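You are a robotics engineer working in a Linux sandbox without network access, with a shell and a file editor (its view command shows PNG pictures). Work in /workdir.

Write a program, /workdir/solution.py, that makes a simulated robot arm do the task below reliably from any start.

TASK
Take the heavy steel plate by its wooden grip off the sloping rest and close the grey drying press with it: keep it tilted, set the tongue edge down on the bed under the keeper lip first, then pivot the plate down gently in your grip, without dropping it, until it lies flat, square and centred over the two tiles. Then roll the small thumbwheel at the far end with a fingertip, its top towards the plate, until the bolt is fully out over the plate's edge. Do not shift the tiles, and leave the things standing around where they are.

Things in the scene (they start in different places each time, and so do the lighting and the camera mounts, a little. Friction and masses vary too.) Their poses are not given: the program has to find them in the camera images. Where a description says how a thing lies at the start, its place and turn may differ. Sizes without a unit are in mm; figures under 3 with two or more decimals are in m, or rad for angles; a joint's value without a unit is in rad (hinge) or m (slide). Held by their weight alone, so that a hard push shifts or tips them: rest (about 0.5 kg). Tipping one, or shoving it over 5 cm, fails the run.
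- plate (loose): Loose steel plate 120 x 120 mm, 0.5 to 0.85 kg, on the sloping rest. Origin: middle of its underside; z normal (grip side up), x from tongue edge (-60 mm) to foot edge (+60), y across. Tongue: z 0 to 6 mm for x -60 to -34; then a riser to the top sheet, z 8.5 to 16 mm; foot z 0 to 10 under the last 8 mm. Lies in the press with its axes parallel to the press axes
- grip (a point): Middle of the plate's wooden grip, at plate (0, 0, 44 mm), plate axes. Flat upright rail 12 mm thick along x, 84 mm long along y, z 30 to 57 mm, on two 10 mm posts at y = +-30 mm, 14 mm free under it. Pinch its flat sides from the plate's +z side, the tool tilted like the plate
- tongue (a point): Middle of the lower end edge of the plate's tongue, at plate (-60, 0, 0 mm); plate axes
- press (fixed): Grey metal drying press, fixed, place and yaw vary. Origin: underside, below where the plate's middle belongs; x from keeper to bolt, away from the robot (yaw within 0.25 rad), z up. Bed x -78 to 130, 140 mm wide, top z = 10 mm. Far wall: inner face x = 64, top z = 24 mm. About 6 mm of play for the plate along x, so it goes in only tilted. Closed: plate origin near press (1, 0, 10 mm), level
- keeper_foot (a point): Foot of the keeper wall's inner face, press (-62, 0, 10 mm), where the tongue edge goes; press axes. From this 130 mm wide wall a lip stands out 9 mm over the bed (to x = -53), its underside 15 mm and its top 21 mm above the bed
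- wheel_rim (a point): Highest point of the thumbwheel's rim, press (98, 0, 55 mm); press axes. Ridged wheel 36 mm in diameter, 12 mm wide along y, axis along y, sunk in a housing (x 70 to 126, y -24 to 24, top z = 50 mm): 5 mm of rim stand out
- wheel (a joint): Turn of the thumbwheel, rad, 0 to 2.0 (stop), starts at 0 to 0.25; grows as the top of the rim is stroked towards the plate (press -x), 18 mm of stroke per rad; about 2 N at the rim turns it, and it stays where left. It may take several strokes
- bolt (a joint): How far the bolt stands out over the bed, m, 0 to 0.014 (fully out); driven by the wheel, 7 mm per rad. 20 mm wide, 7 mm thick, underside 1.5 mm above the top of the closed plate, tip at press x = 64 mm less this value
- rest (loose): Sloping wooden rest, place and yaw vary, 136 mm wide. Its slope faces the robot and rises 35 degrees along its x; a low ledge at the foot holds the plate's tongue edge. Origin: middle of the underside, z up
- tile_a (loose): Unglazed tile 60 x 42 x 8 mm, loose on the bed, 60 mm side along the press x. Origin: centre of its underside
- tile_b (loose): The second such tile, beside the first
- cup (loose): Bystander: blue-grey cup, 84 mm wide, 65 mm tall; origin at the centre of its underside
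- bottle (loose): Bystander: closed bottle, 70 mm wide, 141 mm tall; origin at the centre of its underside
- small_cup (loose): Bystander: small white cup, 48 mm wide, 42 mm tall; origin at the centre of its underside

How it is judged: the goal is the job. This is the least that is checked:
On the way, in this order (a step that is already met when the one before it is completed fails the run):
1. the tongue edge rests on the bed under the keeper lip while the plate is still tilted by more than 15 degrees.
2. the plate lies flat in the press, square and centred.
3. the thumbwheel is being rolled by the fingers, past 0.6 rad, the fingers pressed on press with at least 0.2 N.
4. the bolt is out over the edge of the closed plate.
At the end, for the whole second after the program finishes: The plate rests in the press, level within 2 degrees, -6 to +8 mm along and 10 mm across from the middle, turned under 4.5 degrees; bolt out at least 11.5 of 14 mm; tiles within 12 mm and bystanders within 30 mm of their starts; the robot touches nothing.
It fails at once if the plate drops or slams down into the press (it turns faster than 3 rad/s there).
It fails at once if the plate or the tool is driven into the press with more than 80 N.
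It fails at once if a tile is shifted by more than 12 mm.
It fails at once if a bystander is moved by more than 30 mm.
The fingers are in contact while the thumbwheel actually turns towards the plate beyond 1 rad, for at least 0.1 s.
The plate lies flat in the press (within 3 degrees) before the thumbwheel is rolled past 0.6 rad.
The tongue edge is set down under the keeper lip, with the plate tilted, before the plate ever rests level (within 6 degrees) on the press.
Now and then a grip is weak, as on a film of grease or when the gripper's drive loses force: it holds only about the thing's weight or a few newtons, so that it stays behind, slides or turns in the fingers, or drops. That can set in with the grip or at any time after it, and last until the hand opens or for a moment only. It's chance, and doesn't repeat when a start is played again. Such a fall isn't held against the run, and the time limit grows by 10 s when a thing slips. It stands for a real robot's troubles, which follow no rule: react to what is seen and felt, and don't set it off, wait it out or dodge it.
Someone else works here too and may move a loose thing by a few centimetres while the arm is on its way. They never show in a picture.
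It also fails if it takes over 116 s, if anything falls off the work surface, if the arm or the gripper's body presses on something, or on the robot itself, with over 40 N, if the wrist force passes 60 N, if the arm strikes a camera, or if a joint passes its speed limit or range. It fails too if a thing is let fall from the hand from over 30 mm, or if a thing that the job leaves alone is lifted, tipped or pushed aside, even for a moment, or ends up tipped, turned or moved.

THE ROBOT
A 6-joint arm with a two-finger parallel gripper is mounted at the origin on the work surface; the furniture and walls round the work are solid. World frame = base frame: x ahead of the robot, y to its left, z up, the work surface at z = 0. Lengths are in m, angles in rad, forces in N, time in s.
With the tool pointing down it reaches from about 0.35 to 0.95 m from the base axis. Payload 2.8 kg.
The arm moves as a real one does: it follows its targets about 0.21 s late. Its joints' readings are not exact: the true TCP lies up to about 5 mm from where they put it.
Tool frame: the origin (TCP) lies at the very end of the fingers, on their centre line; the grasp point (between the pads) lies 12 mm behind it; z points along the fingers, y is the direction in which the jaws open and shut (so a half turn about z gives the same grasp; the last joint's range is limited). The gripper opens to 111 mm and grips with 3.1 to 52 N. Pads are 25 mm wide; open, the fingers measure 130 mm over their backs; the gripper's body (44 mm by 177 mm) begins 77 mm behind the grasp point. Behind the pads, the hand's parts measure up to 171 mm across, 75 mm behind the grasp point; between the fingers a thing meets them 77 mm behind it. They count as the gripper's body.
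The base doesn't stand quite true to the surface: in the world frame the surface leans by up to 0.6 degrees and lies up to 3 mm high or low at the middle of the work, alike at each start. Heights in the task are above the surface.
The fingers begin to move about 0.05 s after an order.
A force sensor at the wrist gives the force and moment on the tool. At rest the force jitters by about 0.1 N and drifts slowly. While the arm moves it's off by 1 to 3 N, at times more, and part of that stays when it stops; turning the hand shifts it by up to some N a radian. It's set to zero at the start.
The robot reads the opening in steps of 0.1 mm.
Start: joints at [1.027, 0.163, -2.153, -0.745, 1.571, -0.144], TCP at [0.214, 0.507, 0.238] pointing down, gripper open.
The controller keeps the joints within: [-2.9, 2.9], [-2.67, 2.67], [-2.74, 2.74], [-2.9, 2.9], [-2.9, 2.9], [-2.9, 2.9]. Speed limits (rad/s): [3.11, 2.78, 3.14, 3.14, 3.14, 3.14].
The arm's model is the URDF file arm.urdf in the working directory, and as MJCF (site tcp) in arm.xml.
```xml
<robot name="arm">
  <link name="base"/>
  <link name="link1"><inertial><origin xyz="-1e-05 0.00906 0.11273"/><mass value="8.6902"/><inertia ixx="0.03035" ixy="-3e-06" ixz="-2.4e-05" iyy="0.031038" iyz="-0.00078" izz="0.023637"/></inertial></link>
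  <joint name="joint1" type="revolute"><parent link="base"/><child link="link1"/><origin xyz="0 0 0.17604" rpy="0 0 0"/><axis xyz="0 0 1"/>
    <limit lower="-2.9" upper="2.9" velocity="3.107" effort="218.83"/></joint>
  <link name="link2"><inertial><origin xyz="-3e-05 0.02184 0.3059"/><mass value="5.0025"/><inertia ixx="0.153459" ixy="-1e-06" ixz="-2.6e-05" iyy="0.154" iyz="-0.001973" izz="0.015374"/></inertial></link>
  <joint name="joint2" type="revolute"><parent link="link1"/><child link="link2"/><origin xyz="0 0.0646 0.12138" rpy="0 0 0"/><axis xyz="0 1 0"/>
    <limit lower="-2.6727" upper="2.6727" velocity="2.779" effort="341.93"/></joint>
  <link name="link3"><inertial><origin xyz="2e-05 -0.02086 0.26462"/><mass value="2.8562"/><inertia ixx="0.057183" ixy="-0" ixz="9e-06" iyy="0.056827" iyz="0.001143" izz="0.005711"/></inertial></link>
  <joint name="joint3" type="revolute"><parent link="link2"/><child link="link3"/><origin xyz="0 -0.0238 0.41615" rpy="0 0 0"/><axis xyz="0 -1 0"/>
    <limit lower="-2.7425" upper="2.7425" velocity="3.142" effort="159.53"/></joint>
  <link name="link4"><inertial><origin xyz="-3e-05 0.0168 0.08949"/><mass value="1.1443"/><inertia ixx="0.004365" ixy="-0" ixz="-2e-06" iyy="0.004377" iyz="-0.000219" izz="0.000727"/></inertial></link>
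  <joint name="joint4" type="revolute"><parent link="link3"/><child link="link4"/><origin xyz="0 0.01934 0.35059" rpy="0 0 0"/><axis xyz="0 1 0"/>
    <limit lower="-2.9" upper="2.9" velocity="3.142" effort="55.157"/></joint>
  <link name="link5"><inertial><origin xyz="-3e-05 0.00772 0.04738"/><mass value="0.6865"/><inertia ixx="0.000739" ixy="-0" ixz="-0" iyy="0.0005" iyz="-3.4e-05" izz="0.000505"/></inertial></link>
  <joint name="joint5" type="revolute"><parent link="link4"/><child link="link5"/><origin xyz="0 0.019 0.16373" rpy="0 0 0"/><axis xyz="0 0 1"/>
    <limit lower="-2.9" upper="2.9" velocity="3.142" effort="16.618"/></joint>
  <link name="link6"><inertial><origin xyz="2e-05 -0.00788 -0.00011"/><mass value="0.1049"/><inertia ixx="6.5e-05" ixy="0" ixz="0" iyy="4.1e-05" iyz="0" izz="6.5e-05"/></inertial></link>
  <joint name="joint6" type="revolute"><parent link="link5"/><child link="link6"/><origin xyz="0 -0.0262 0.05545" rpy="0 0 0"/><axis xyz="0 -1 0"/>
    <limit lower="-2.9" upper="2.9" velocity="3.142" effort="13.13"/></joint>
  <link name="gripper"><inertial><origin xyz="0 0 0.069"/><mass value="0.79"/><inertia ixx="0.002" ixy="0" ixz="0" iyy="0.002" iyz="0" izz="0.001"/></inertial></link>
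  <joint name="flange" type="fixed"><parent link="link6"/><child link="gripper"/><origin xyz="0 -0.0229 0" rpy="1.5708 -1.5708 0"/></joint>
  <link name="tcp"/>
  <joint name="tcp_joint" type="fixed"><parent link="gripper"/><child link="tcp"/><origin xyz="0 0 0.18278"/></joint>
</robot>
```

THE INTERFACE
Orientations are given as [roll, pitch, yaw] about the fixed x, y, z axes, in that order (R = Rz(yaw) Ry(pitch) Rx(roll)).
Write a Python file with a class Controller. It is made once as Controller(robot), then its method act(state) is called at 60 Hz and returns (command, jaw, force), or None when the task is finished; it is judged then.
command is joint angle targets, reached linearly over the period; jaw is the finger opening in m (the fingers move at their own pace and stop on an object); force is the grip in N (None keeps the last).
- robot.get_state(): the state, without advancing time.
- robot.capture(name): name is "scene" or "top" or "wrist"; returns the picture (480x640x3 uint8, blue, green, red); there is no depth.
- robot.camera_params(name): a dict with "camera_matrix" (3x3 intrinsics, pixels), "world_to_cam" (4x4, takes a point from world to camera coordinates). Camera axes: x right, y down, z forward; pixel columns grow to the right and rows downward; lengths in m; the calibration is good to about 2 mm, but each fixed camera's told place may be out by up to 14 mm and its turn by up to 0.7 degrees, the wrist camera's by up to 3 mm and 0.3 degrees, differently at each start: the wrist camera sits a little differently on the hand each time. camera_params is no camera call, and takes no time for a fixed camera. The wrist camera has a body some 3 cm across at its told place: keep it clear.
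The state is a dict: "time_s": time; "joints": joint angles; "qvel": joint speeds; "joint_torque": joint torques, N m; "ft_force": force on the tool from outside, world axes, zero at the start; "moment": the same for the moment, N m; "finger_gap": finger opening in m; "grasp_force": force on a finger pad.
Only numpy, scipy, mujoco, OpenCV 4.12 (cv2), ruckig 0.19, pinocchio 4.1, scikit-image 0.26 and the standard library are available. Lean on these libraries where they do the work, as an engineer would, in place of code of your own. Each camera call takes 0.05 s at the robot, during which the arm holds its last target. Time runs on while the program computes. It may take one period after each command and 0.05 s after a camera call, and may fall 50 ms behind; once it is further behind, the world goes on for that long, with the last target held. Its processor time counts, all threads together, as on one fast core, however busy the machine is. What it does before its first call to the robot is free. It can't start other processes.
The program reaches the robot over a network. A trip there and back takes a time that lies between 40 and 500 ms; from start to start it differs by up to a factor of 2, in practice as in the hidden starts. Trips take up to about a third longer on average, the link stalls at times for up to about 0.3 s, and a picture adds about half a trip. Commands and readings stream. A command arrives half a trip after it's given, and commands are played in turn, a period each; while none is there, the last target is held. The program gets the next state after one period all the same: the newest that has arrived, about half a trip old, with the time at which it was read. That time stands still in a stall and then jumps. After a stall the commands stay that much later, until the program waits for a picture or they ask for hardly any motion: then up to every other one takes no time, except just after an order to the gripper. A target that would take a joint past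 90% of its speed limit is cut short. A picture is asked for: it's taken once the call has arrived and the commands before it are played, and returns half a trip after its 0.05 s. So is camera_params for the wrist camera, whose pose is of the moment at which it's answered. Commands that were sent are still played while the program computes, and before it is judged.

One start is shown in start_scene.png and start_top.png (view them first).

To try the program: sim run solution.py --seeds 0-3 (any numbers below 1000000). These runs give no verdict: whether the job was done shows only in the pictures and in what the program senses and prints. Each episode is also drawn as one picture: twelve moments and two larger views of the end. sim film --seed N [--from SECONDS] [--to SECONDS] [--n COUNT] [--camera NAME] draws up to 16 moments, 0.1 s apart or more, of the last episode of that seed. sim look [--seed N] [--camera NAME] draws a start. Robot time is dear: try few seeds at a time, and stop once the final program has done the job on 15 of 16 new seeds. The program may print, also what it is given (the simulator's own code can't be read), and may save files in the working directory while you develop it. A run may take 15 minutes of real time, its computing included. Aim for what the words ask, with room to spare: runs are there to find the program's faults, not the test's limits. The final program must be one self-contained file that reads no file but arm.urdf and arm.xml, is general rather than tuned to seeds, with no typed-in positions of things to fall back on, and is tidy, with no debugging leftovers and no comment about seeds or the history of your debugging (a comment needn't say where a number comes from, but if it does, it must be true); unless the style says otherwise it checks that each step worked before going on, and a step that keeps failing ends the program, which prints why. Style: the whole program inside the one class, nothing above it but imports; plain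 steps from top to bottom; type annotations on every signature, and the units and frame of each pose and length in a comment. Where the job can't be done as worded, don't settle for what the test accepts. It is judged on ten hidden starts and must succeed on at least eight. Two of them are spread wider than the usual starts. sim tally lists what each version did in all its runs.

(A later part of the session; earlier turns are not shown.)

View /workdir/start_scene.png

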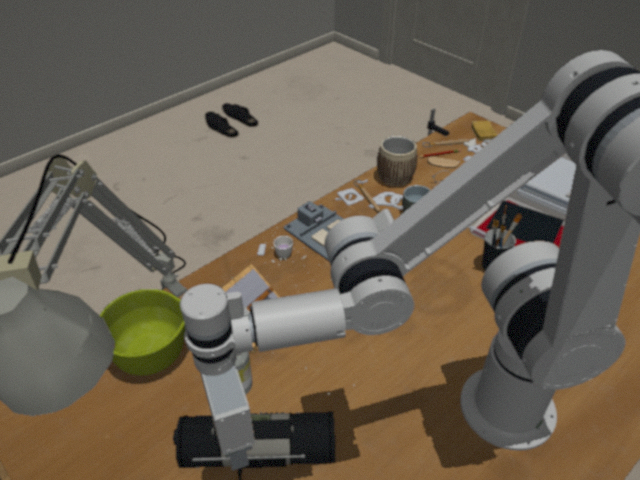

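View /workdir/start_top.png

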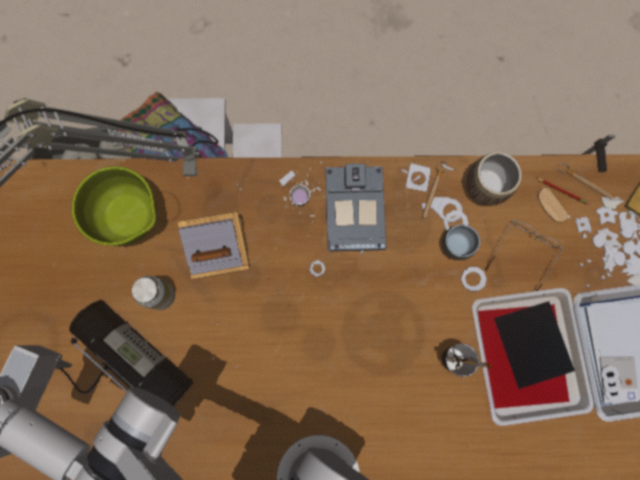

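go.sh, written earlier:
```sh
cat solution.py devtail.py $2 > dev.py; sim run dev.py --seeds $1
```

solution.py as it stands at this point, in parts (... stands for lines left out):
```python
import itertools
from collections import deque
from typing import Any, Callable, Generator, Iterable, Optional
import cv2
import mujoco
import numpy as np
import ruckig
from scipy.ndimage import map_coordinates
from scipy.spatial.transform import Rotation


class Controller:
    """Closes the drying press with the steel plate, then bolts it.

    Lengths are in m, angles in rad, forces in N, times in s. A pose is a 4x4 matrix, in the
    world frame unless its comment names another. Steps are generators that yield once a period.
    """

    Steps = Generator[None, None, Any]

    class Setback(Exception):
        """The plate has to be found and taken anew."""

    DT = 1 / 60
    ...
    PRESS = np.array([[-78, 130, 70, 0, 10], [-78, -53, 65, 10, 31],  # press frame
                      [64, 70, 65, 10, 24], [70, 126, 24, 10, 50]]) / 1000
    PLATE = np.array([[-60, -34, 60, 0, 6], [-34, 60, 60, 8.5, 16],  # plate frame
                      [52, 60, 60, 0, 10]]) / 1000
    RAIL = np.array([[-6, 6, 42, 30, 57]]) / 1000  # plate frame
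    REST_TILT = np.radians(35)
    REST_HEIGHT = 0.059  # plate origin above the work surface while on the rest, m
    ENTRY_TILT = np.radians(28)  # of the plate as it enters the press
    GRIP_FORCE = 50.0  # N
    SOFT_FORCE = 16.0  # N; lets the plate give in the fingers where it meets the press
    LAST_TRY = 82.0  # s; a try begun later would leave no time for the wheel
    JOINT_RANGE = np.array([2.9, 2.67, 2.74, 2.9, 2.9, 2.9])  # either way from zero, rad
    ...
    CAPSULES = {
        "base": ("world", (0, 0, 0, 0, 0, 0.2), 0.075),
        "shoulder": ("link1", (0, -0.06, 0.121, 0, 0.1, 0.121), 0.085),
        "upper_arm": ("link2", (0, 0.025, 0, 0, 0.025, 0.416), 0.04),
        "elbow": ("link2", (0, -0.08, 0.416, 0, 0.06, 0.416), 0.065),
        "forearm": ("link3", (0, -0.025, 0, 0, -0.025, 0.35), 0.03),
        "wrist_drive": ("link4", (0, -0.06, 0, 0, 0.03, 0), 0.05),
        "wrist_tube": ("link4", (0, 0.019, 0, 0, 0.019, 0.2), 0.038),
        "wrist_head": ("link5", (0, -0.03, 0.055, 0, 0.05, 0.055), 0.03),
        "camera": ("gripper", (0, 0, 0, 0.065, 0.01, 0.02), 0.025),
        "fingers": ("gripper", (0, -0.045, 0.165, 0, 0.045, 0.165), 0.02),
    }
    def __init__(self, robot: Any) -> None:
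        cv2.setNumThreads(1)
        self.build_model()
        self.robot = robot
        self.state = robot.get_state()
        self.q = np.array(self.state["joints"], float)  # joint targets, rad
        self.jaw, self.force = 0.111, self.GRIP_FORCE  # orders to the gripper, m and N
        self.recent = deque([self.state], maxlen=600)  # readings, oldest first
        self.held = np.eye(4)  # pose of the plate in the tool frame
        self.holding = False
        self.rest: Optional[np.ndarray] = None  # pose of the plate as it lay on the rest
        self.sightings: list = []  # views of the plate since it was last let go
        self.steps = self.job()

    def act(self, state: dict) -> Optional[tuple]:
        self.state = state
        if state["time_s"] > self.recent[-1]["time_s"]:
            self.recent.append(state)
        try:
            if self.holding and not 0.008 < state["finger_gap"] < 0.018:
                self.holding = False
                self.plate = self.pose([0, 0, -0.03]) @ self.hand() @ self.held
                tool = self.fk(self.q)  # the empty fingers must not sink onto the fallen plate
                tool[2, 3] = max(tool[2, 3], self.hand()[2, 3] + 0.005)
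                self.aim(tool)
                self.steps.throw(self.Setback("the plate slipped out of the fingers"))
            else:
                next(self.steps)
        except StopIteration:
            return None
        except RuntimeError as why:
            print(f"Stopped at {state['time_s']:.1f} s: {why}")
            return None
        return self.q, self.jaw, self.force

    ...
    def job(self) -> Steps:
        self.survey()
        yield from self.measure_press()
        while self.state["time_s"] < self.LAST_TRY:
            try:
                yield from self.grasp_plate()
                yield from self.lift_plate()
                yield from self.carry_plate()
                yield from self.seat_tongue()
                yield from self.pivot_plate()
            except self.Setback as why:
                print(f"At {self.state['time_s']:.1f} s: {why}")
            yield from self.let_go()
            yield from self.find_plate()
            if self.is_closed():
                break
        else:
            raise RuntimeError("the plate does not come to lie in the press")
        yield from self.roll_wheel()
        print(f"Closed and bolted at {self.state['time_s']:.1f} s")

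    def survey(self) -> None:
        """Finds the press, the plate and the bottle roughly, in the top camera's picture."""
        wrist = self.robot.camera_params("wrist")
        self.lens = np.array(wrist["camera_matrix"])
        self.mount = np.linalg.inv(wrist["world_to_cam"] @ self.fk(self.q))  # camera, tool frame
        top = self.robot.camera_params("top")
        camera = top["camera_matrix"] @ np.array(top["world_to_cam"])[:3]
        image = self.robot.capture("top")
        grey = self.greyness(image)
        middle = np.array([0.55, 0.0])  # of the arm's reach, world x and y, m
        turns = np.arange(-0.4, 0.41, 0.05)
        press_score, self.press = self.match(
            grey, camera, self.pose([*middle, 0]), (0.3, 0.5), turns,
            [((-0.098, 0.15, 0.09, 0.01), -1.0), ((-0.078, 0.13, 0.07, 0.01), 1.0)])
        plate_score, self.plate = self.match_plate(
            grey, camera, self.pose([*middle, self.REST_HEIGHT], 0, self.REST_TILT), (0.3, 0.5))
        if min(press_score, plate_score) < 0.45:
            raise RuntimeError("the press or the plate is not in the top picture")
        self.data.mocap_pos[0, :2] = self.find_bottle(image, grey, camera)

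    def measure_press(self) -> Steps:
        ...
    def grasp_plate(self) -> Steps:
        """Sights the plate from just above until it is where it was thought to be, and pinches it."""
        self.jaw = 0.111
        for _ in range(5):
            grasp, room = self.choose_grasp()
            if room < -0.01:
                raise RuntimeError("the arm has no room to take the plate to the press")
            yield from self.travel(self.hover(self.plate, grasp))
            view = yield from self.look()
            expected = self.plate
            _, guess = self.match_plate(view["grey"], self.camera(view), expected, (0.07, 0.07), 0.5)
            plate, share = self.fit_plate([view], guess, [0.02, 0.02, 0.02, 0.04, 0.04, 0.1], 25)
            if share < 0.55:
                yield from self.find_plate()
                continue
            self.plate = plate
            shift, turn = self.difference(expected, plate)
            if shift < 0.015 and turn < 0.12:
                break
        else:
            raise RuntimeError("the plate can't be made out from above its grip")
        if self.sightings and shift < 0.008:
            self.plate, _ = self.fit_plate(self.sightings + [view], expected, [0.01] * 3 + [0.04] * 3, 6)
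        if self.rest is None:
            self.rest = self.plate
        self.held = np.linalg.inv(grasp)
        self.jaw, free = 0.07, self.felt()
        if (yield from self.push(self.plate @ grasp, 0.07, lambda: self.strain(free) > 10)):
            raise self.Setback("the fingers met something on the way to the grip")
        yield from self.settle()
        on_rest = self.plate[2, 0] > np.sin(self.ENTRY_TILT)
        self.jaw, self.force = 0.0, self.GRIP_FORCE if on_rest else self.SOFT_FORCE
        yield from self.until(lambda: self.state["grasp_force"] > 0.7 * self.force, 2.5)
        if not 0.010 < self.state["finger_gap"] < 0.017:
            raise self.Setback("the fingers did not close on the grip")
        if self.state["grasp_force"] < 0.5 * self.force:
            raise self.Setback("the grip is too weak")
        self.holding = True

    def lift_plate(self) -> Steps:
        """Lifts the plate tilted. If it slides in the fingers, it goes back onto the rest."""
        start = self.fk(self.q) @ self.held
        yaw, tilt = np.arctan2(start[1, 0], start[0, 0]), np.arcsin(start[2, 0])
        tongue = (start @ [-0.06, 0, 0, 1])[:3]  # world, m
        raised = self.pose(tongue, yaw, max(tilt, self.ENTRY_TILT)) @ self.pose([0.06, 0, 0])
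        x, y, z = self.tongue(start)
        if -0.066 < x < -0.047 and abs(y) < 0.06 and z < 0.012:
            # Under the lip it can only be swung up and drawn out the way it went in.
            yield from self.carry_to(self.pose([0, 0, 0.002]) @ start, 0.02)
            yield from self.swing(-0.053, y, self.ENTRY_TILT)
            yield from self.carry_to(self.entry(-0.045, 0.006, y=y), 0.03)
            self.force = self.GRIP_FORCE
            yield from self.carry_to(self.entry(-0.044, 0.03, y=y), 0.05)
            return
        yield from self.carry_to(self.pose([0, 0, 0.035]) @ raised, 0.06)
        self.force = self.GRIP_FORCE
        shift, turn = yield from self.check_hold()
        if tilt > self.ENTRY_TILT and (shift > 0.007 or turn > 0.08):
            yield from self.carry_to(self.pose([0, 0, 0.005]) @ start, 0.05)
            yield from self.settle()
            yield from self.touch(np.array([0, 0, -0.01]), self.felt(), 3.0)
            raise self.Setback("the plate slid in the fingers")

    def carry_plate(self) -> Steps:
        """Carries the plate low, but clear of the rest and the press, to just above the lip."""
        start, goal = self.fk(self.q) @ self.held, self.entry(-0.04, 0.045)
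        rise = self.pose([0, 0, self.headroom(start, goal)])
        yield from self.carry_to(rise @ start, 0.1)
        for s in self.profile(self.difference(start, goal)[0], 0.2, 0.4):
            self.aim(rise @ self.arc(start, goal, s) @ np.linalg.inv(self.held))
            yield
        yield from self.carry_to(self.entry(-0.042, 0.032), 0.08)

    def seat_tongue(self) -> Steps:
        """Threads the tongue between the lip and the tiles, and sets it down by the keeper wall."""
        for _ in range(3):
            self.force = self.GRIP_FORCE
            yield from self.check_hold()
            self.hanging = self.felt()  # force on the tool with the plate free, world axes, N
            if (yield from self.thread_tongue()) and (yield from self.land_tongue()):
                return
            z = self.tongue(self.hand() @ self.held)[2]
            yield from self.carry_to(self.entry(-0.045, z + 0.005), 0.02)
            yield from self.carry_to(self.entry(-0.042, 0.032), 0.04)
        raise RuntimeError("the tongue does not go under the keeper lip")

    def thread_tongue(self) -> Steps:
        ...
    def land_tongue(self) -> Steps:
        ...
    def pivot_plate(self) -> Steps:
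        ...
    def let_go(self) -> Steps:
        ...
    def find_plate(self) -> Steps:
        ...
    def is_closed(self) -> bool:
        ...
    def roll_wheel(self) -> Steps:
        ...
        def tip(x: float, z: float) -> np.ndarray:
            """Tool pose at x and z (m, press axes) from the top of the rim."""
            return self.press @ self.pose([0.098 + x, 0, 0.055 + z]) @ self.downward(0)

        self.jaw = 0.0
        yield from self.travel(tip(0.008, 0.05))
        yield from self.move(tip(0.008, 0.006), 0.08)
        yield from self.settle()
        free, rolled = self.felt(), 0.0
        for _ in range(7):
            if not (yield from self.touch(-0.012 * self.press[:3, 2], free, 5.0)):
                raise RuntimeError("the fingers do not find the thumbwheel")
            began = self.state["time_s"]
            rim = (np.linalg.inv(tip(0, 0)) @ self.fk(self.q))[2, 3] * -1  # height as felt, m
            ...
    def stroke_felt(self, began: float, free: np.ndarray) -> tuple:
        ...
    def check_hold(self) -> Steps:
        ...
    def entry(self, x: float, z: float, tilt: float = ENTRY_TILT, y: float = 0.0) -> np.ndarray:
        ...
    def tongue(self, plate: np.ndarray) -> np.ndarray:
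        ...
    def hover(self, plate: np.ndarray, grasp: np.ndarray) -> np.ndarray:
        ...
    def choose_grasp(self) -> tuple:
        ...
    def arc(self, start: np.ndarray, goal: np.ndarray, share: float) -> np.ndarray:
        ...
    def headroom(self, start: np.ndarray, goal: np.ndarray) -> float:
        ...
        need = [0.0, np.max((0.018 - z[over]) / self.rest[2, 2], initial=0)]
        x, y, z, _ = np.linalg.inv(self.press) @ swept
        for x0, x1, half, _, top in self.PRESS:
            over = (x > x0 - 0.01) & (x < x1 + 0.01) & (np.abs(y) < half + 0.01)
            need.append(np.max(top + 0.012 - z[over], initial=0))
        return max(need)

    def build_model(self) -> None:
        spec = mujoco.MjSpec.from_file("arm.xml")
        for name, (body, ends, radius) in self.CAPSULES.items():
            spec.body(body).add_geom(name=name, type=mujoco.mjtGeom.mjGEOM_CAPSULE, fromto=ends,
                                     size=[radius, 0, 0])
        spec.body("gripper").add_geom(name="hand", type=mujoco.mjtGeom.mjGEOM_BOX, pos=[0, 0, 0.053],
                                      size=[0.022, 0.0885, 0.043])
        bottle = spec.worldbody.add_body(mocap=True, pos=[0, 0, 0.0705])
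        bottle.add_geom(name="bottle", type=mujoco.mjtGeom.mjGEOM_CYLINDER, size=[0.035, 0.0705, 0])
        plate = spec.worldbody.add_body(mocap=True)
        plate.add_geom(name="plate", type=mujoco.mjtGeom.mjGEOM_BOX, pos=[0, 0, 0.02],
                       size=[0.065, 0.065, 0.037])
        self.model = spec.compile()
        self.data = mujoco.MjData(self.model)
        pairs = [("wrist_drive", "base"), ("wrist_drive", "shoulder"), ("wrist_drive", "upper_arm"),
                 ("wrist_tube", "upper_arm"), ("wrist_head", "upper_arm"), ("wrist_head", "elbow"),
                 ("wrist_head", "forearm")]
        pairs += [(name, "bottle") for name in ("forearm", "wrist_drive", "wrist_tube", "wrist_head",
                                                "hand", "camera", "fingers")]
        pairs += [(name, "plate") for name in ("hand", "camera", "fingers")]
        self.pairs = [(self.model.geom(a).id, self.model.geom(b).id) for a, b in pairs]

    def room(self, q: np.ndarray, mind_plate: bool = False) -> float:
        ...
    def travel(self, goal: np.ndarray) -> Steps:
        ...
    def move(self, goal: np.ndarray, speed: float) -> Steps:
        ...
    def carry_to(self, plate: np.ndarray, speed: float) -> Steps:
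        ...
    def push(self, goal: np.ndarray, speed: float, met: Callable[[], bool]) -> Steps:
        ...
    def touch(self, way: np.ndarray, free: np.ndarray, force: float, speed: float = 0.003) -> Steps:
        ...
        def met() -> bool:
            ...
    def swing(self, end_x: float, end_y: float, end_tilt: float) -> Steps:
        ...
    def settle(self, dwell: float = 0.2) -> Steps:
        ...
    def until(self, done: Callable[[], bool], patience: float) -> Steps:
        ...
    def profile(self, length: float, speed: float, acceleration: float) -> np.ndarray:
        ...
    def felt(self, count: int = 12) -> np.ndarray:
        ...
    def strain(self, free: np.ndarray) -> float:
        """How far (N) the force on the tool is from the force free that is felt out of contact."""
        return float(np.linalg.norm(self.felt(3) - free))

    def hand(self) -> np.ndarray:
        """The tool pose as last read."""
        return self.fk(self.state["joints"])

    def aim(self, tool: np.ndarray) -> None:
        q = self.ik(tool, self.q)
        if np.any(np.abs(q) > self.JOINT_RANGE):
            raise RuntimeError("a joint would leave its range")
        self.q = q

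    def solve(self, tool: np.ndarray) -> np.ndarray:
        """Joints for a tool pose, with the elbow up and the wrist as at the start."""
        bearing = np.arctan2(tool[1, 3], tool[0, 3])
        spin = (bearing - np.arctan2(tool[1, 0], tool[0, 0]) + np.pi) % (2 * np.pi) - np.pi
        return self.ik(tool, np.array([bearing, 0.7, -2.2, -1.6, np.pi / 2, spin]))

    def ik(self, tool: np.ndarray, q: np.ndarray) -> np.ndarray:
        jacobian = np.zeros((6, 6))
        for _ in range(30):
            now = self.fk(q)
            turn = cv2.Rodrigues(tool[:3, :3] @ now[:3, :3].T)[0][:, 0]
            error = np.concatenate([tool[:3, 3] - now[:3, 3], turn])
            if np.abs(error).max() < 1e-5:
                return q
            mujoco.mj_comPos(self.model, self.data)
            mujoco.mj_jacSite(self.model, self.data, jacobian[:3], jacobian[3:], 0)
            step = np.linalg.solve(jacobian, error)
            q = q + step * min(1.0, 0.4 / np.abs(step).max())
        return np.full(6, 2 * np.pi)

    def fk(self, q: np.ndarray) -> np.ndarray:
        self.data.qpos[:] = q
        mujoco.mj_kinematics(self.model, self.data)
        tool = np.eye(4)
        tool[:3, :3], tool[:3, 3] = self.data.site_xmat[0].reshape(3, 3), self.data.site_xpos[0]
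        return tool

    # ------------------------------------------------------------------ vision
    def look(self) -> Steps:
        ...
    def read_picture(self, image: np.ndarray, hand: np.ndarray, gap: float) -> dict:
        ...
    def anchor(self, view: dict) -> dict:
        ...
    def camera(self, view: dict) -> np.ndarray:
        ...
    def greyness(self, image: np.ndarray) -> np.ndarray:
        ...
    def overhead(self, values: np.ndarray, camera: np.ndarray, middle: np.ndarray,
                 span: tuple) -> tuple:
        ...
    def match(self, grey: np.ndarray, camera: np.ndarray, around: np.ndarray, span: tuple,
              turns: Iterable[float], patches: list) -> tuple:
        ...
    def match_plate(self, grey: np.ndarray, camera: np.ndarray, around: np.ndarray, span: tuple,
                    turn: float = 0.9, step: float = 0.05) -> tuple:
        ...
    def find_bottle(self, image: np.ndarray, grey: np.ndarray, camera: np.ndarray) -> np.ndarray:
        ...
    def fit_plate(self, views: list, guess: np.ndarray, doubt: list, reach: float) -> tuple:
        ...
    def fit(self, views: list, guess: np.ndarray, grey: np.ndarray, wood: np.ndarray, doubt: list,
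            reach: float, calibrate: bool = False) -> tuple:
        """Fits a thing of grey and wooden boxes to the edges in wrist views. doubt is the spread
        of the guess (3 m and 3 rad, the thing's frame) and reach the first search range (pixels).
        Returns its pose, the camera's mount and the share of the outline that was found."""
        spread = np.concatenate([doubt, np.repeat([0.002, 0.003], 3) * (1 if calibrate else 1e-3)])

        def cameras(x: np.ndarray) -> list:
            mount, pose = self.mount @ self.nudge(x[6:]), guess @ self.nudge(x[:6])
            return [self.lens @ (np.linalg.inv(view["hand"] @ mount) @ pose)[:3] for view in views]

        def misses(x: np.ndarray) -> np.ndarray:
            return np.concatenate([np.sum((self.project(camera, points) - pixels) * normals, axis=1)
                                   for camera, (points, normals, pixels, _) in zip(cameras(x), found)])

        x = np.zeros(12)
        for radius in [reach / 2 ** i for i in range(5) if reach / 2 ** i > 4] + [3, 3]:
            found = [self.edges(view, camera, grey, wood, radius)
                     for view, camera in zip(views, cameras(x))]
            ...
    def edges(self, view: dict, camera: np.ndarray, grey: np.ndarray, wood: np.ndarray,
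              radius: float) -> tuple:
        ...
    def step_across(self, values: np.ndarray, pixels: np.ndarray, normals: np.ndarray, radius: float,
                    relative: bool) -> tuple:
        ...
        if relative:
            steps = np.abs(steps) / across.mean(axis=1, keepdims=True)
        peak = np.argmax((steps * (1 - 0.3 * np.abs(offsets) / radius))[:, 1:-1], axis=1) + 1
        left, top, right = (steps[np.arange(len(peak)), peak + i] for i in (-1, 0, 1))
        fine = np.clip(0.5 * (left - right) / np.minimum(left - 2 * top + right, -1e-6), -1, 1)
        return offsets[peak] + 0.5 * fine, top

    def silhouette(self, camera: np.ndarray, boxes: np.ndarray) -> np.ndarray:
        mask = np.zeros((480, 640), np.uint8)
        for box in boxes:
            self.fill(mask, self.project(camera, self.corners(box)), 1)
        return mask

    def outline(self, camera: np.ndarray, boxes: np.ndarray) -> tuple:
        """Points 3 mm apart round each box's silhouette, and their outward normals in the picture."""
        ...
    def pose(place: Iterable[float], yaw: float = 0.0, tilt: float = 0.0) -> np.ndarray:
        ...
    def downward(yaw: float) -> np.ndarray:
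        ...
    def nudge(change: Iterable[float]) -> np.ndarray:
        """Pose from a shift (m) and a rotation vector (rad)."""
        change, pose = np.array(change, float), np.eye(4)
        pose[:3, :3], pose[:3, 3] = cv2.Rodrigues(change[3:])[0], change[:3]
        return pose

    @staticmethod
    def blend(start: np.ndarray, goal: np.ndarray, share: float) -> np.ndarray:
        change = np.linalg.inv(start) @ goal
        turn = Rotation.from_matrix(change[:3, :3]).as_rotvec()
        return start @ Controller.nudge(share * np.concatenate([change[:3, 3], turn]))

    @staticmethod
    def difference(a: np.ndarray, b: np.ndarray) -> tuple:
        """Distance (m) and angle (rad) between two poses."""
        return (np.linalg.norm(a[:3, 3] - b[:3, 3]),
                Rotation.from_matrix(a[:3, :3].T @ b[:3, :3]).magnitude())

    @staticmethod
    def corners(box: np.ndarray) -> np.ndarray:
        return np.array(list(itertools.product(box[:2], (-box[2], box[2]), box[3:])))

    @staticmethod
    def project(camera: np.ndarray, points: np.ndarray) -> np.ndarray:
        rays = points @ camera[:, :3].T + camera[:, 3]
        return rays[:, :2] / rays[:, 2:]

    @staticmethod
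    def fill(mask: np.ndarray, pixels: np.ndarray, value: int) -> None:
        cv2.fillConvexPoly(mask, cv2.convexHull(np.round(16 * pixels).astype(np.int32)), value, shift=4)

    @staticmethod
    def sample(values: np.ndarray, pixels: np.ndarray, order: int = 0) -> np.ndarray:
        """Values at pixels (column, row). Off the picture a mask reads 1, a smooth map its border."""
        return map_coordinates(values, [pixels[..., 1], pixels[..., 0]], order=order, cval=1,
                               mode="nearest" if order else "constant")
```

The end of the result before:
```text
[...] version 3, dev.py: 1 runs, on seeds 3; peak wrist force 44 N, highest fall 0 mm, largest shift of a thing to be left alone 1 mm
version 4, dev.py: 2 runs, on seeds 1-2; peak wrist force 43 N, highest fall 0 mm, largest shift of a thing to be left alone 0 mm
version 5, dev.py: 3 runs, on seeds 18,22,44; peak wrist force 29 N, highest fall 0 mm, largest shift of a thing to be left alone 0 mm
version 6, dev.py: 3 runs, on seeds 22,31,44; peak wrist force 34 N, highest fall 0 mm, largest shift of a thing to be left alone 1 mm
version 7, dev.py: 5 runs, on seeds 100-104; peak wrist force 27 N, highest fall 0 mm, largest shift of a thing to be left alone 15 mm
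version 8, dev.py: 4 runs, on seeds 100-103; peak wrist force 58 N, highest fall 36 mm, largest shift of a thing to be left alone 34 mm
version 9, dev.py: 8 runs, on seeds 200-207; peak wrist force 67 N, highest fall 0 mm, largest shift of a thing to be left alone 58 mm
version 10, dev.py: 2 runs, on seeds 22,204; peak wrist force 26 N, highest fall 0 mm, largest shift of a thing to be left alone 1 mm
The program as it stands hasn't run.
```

```bash
cd /workdir && cat -n solution.py | sed -n 660,720p; cat ed.py ends.py; ls
```

```text
   660	
   661	    def overhead(self, values: np.ndarray, camera: np.ndarray, middle: np.ndarray,
   662	                 span: tuple) -> tuple:
   663	        """Resamples a picture's values on a level 4 mm grid, span (world x and y, m) either way of
   664	        a world point. Returns the map and the 4x3 matrix from its cells to world points."""
   665	        rows, columns = np.round(np.array(span) / 0.004).astype(int)
   666	        grid = np.array([[0, 0.004, middle[0] - 0.004 * rows], [0.004, 0, middle[1] - 0.004 * columns],
   667	                         [0, 0, middle[2]], [0, 0, 1]])
   668	        level = cv2.warpPerspective(values, camera @ grid, (2 * columns + 1, 2 * rows + 1),
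   669	                                    flags=cv2.INTER_LINEAR | cv2.WARP_INVERSE_MAP, borderValue=0.5)
   670	        return level, grid
   671	
   672	    def match(self, grey: np.ndarray, camera: np.ndarray, around: np.ndarray, span: tuple,
   673	              turns: Iterable[float], patches: list) -> tuple:
   674	        """Slides and turns a pattern over the table, from the pose around; returns the best score
   675	        and pose. A patch is a rectangle (x from, x to, half width, z; m, the thing's frame) and
   676	        the weight of its mean greyness; later patches cover earlier ones."""
   677	        level, grid = self.overhead(grey, camera, around[:3, 3], (span[0] + 0.16, span[1] + 0.16))
   678	        to_cells = np.linalg.inv(camera @ grid) @ camera
   679	        corner = self.project(to_cells, around[None, :3, 3]) - 40
   680	        best = (-np.inf, around)
   681	        for turn in turns:
   682	            pose = self.pose([0, 0, 0], turn) @ around
   683	            pose[:3, 3] = around[:3, 3]
   684	            labels = np.zeros((81, 81), np.uint8)
   685	            for label, ((x0, x1, half, z), _) in enumerate(patches, 1):
   686	                points = self.corners(np.array([x0, x1, half, z, z]))
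   687	                self.fill(labels, self.project(to_cells @ pose, points) - corner, label)
   688	            kernel = sum(weight * (labels == label) / max(1, np.sum(labels == label))
   689	                         for label, (_, weight) in enumerate(patches, 1))
   690	            scores = cv2.matchTemplate(level, kernel.astype(np.float32), cv2.TM_CCORR)
   691	            _, score, _, (column, row) = cv2.minMaxLoc(scores)
   692	            pose[:, 3] = grid @ [column + 40, row + 40, 1]
   693	            if score > best[0]:
   694	                best = (score, pose)
   695	        return best
   696	
   697	    def match_plate(self, grey: np.ndarray, camera: np.ndarray, around: np.ndarray, span: tuple,
   698	                    turn: float = 0.9, step: float = 0.05) -> tuple:
   699	        """The plate shows as a grey square, mostly on wood, with a wooden bar across it."""
   700	        return self.match(grey, camera, around, span, np.arange(-turn, turn + 0.01, step),
   701	                          [((-0.075, 0.075, 0.075, 0.01), -0.4), ((-0.06, 0.06, 0.06, 0.012), 0.7),
   702	                           ((-0.025, 0.025, 0.05, 0.04), 0.3), ((-0.006, 0.006, 0.042, 0.05), -0.6)])
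   703	
   704	    def find_bottle(self, image: np.ndarray, grey: np.ndarray, camera: np.ndarray) -> np.ndarray:
   705	        """World x and y (m) of the bottle, by its white cap."""
   706	        white = grey * image.max(axis=2).astype(np.float32) / 255
   707	        level, grid = self.overhead(white, camera, np.array([0.5, 0, 0.141]), (0.4, 0.6))
   708	        radius = 0.004 * np.hypot(*np.mgrid[-15:16, -15:16])
   709	        cap, ring = radius < 0.026, (radius > 0.036) & (radius < 0.06)
   710	        kernel = (cap / cap.sum() - ring / ring.sum()).astype(np.float32)
   711	        _, _, _, (column, row) = cv2.minMaxLoc(cv2.matchTemplate(level, kernel, cv2.TM_CCORR))
   712	        return (grid @ [column + 15, row + 15, 1])[:2]
   713	
   714	    def fit_plate(self, views: list, guess: np.ndarray, doubt: list, reach: float) -> tuple:
   715	        """The plate's pose in wrist views, and the share of its outline that was found."""
   716	        plate, _, share = self.fit(views, guess, self.PLATE, self.RAIL, doubt, reach)
   717	        return plate, share
   718	
   719	    def fit(self, views: list, guess: np.ndarray, grey: np.ndarray, wood: np.ndarray, doubt: list,
   720	            reach: float, calibrate: bool = False) -> tuple:
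class Ed:
    def __init__(s,f): s.f=f;s.s=open(f).read()
    def between(s,a,b,new):
        i=s.s.index(a);j=s.s.index(b,i);s.s=s.s[:i]+new+s.s[j:]
    def rep(s,a,b):
        assert s.s.count(a)==1,(a,s.s.count(a));s.s=s.s.replace(a,b)
    def save(s): open(s.f,'w').write(s.s)
import sys,glob,cv2,numpy as np,os
im=[]
for s in sys.argv[1:]:
    f=max(glob.glob(f'pics/film_*_{s}.png'),key=os.path.getmtime);a=cv2.imread(f)[675+60:675+380,150:450]
    a=cv2.resize((255*(a/255)**.7).astype(np.uint8),None,fx=1.5,fy=1.5,interpolation=cv2.INTER_CUBIC);im.append(cv2.putText(a,s,(5,25),0,.9,(0,255,255),2))
im+=[im[0]*0]*(-len(im)%4)
cv2.imwrite('m.png',np.vstack([np.hstack(im[i:i+4]) for i in range(0,len(im),4)]))
an.py
arm.urdf
arm.xml
caps.py
coarse.py
d
dev.py
devtail.py
dist.py
ed.py
edit1.py
edit10.py
edit11.py
edit2.py
edit3.py
edit4.py
edit5.py
edit6.py
edit7.py
edit8.py
edit9.py
ends.py
fit0.py
go.sh
inj.py
jt.py
lean.py
m.png
m2.png
m518.png
m554.png
off.py
off2.py
off3.py
ov.py
pics
plan.py
plan2.py
plan3.py
probe.py
probe2.py
reach.py
solution.py
start_scene.png
start_top.png
tops
```

```bash
cd /workdir && cat > edit12.py <<'EOF'
from ed import Ed
e=Ed('solution.py')
e.rep('''        self.held = np.eye(4)  # pose of the plate in the tool frame
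        self.holding = False
''','''        self.lens = np.eye(3)  # the wrist camera's intrinsics, pixels
        self.mount = np.eye(4)  # pose of the wrist camera in the tool frame
        self.press = np.eye(4)  # pose of the press
        self.plate = np.eye(4)  # pose of the plate where it was last seen or left
        self.held = np.eye(4)  # pose of the plate in the tool frame
        self.holding = False
        self.hanging = np.zeros(3)  # force on the tool with the plate hanging free, world axes, N
''')
e.rep("self.hanging = self.felt()  # force on the tool with the plate free, world axes, N","self.hanging = self.felt()")
e.rep('''self.fk(self.q))  # camera, tool frame''','''self.fk(self.q))''')
e.rep('''    def act(self, state: dict) -> Optional[tuple]:
''','''    def act(self, state: dict) -> Optional[tuple]:
        """Advances the job by one period, unless the finger gap shows that the plate is lost."""
''')
e.rep('''    world frame unless its comment names another. Steps are generators that yield once a period.
''','''    world frame unless its comment names another. Steps are generators that yield once a period.
    A camera is a 3x4 matrix from points (m) to pixels.
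''')
e.rep('''        """Lifts the plate tilted. If it slides in the fingers, it goes back onto the rest."""
        start = self.fk(self.q) @ self.held
''','''        """Lifts the plate, tilted. If it came off the rest and slid in the fingers, it is put back."""
        start = self.fk(self.q) @ self.held  # plate, world frame
''')
e.rep('''        x, y, z = self.tongue(start)
''','''        x, y, z = self.tongue(start)  # press axes, m
''')
e.rep("rim = (np.linalg.inv(tip(0, 0)) @ self.fk(self.q))[2, 3] * -1  # height as felt, m",
      "rim = (self.fk(self.q) - tip(0, 0))[:3, 3] @ self.press[:3, 2]  # felt height, press z, m")
e.rep('''        start, goal = self.fk(self.q) @ self.held, self.entry(-0.04, 0.045)
''','''        start, goal = self.fk(self.q) @ self.held, self.entry(-0.04, 0.045)  # plate, world frame
''')
e.rep('''    def build_model(self) -> None:
''','''    def build_model(self) -> None:
        """The arm with rough collision shapes, and the bottle and the plate as movable obstacles."""
''')
e.rep('''    def aim(self, tool: np.ndarray) -> None:
''','''    def aim(self, tool: np.ndarray) -> None:
        """Sets the joint targets for a tool pose (world frame) near the present one."""
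''')
e.rep('''    def ik(self, tool: np.ndarray, q: np.ndarray) -> np.ndarray:
''','''    def ik(self, tool: np.ndarray, q: np.ndarray) -> np.ndarray:
        """Joints (rad) near q for a tool pose (world frame); out of range if there are none."""
''')
e.rep('''    def fk(self, q: np.ndarray) -> np.ndarray:
''','''    def fk(self, q: np.ndarray) -> np.ndarray:
        """Tool pose (world frame) at joints q (rad)."""
''')
e.rep('''    def silhouette(self, camera: np.ndarray, boxes: np.ndarray) -> np.ndarray:
''','''    def silhouette(self, camera: np.ndarray, boxes: np.ndarray) -> np.ndarray:
        """Mask of the pixels that boxes (m, in the frame that the camera maps from) cover."""
''')
e.rep('''    def blend(start: np.ndarray, goal: np.ndarray, share: float) -> np.ndarray:
''','''    def blend(start: np.ndarray, goal: np.ndarray, share: float) -> np.ndarray:
        """Pose a share of the straight way from start to goal, in their common frame."""
''')
e.rep('''    def corners(box: np.ndarray) -> np.ndarray:
''','''    def corners(box: np.ndarray) -> np.ndarray:
        """The eight corners of a box (m, its thing's frame)."""
''')
e.rep('''    def project(camera: np.ndarray, points: np.ndarray) -> np.ndarray:
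''','''    def project(camera: np.ndarray, points: np.ndarray) -> np.ndarray:
        """Pixels (column, row) of points (m, in the frame that the camera maps from)."""
''')
e.rep('''    def fill(mask: np.ndarray, pixels: np.ndarray, value: int) -> None:
''','''    def fill(mask: np.ndarray, pixels: np.ndarray, value: int) -> None:
        """Paints the convex hull of pixels (column, row) into a mask."""
''')
e.rep('''        def cameras(x: np.ndarray) -> list:
''','''        def cameras(x: np.ndarray) -> list:
            """From the thing's frame to pixels; x nudges the guess and then the mount (m, rad)."""
''')
e.rep('''        def misses(x: np.ndarray) -> np.ndarray:
''','''        def misses(x: np.ndarray) -> np.ndarray:
            """Distances (pixels) of the outline from the edges found."""
''')
e.save()
EOF
python edit12.py; awk 'length>104' solution.py; python -m pyflakes solution.py 2>&1 | head
cat > inj2.py <<'EOF'

_C2=Controller
class Controller(_C2):
    def measure_press(s):
        yield from super().measure_press()
        a=np.random.default_rng().uniform(0,6.28); d=0.052*np.array([np.cos(a),np.sin(a)])
        if d[0]<0: d=-d
        s.plate[:2,3]+=d; s.say('OFFSET belief',d*1e3)
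    def find_plate(s):
        s.say('find_plate'); yield from super().find_plate()
EOF
sh go.sh 250-251 inj2.py | grep -v -e survey -e 'touch True' -e '0.0   lean'
```

```text
            self.plate, _ = self.fit_plate(self.sightings + [view], expected, [0.01] * 3 + [0.04] * 3, 6)
            slopes = np.array([misses(x + step) - misses(x) for step in np.diag(spread) / 1000]).T * 1000
seed 250: ran (60.55 s)
  peaks (forces smoothed over 0.04 s; joint_speed as a share of its limit): {'wrist_N': 25.76, 'joint_speed': 0.7}
  printed:
    7.7   fit#1 [ 3.4 -0.2  0. ] vs guess [-2.2  0.1 -0.1  0.  -0.1 -0.1] [0.96]
    7.7 OFFSET belief [47.86 20.33]
    7.7   lean 0 side -1 room 40
    10.5   match 0.53 moved [-68. -24.]
    10.5   fit#2 [ 62.5 -34.6   0.1] vs guess [11.6 -3.1 -3.9 -0.   0.4  0. ] [0.85]
    10.5   lean 0 side -1 room 40
    12.7   match 0.54 moved [0. 0.]
    12.7   fit#3 [ 62.9 -34.9  -0.5] vs guess [ 0.2  0.   0.4  0.1 -0.3 -0.5] [0.84]
    tag 502_-111
    15.8 grasp_plate -> None F [0.85 2.23 0.01] gap 11.8 g 50 tongue [ 94.07 338.89  14.62] tilt 34.6
    17.9   fit#4 [ 97.7 -34.9   0. ] vs guess [-0.  -0.1 -0.1  0.  -0.   0.1] [0.83]
    17.9   headroom 0.0
    22.3   fit#5 [ 73.3 -28.3   0.8] vs guess [ 0.2  0.7 -0.1  0.  -0.   0.8] [0.89]
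    26.6 land_tongue -> True F [ 1.52  2.08 -4.23] gap 11.9 g 16 tongue [-58.08   0.21   0.73] tilt 25.3
    31.3 pivot_plate -> None F [ 1.46  3.01 -0.19] gap 11.9 g 16 tongue [-60.67  -0.17   0.55] tilt 0.5
    32.8 find_plate
    37.4   fit#7 [13.3 -0.6 -0.7] vs guess [ 0.8 -0.5 -1.1  0.1  0.2 -0.7] [0.83]
    37.4 CLOSED [ 0.1 -0.6  9.9  0.1 -0.3 -0.7] grip [-0.18  0.06 66.93]
    46.3   stroke 19.6 mm drag 2.8
    51.5   stroke 16.2 mm drag 2.3
    56.6   stroke 16.1 mm drag 7.1
    Closed and bolted at 58.9 s
seed 251: ran (60.08 s, 0.11 s of it while the program computed)
  peaks (forces smoothed over 0.04 s; joint_speed as a share of its limit): {'wrist_N': 25.41, 'joint_speed': 0.7}
  printed:
    8.5   fit#1 [ 3.7 -0.2  0.2] vs guess [-2.1 -2.1  0.1  0.  -0.1  0. ] [0.96]
    8.5 OFFSET belief [18.14 48.73]
    8.5   lean 0 side -1 room 57
    12.1   match 0.60 moved [-20. -56.]
    12.1   fit#2 [ 62.4 -35.1  -0.1] vs guess [ 2.6  6.5  2.3  1.2 -0.1  0.8] [0.83]
    12.1   lean 0 side -1 room 48
    tag 574_-91
    14.4   match 0.61 moved [0. 0.]
    14.4   fit#3 [ 63.  -35.3  -0.2] vs guess [ 0.2 -0.3  0.6  0.  -0.2 -0.1] [0.85]
    17.6 grasp_plate -> None F [-1.99  1.32 -1.11] gap 11.8 g 50 tongue [-99.65 270.23  14.16] tilt 35.0
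    20.0   fit#4 [ 96.7 -35.3   0.4] vs guess [-0.5 -0.3 -1.3  0.1  0.   0.5] [0.89]
    20.0   headroom 0.029
    25.0   fit#5 [ 73.3 -28.3  -0.3] vs guess [ 0.2  0.4 -0.9  0.  -0.  -0.4] [0.92]
    29.7 land_tongue -> True F [-1.33  1.29 -4.36] gap 11.9 g 16 tongue [-59.96   0.57  -0.71] tilt 24.4
    34.5 pivot_plate -> None F [-1.22  2.35  0.43] gap 11.9 g 16 tongue [-60.66  -0.06  -1.  ] tilt 0.4
    36.0 find_plate
    41.1   fit#7 [12.9 -0.5 -0.4] vs guess [ 1.2 -0.5 -0.3  0.   0.1 -0.6] [0.91]
    41.1 CLOSED [ 0.5 -0.6  9.2 -0.  -0.3 -0.6] grip [ 0.23  0.02 66.19]
    50.3   stroke 20.7 mm drag 1.9
    55.9   stroke 17.5 mm drag 6.3
    Closed and bolted at 58.3 s
seed 250 drawn, picture: /workdir/pics/film_35_250.png
seed 251 drawn, picture: /workdir/pics/film_35_251.png
2 run
```

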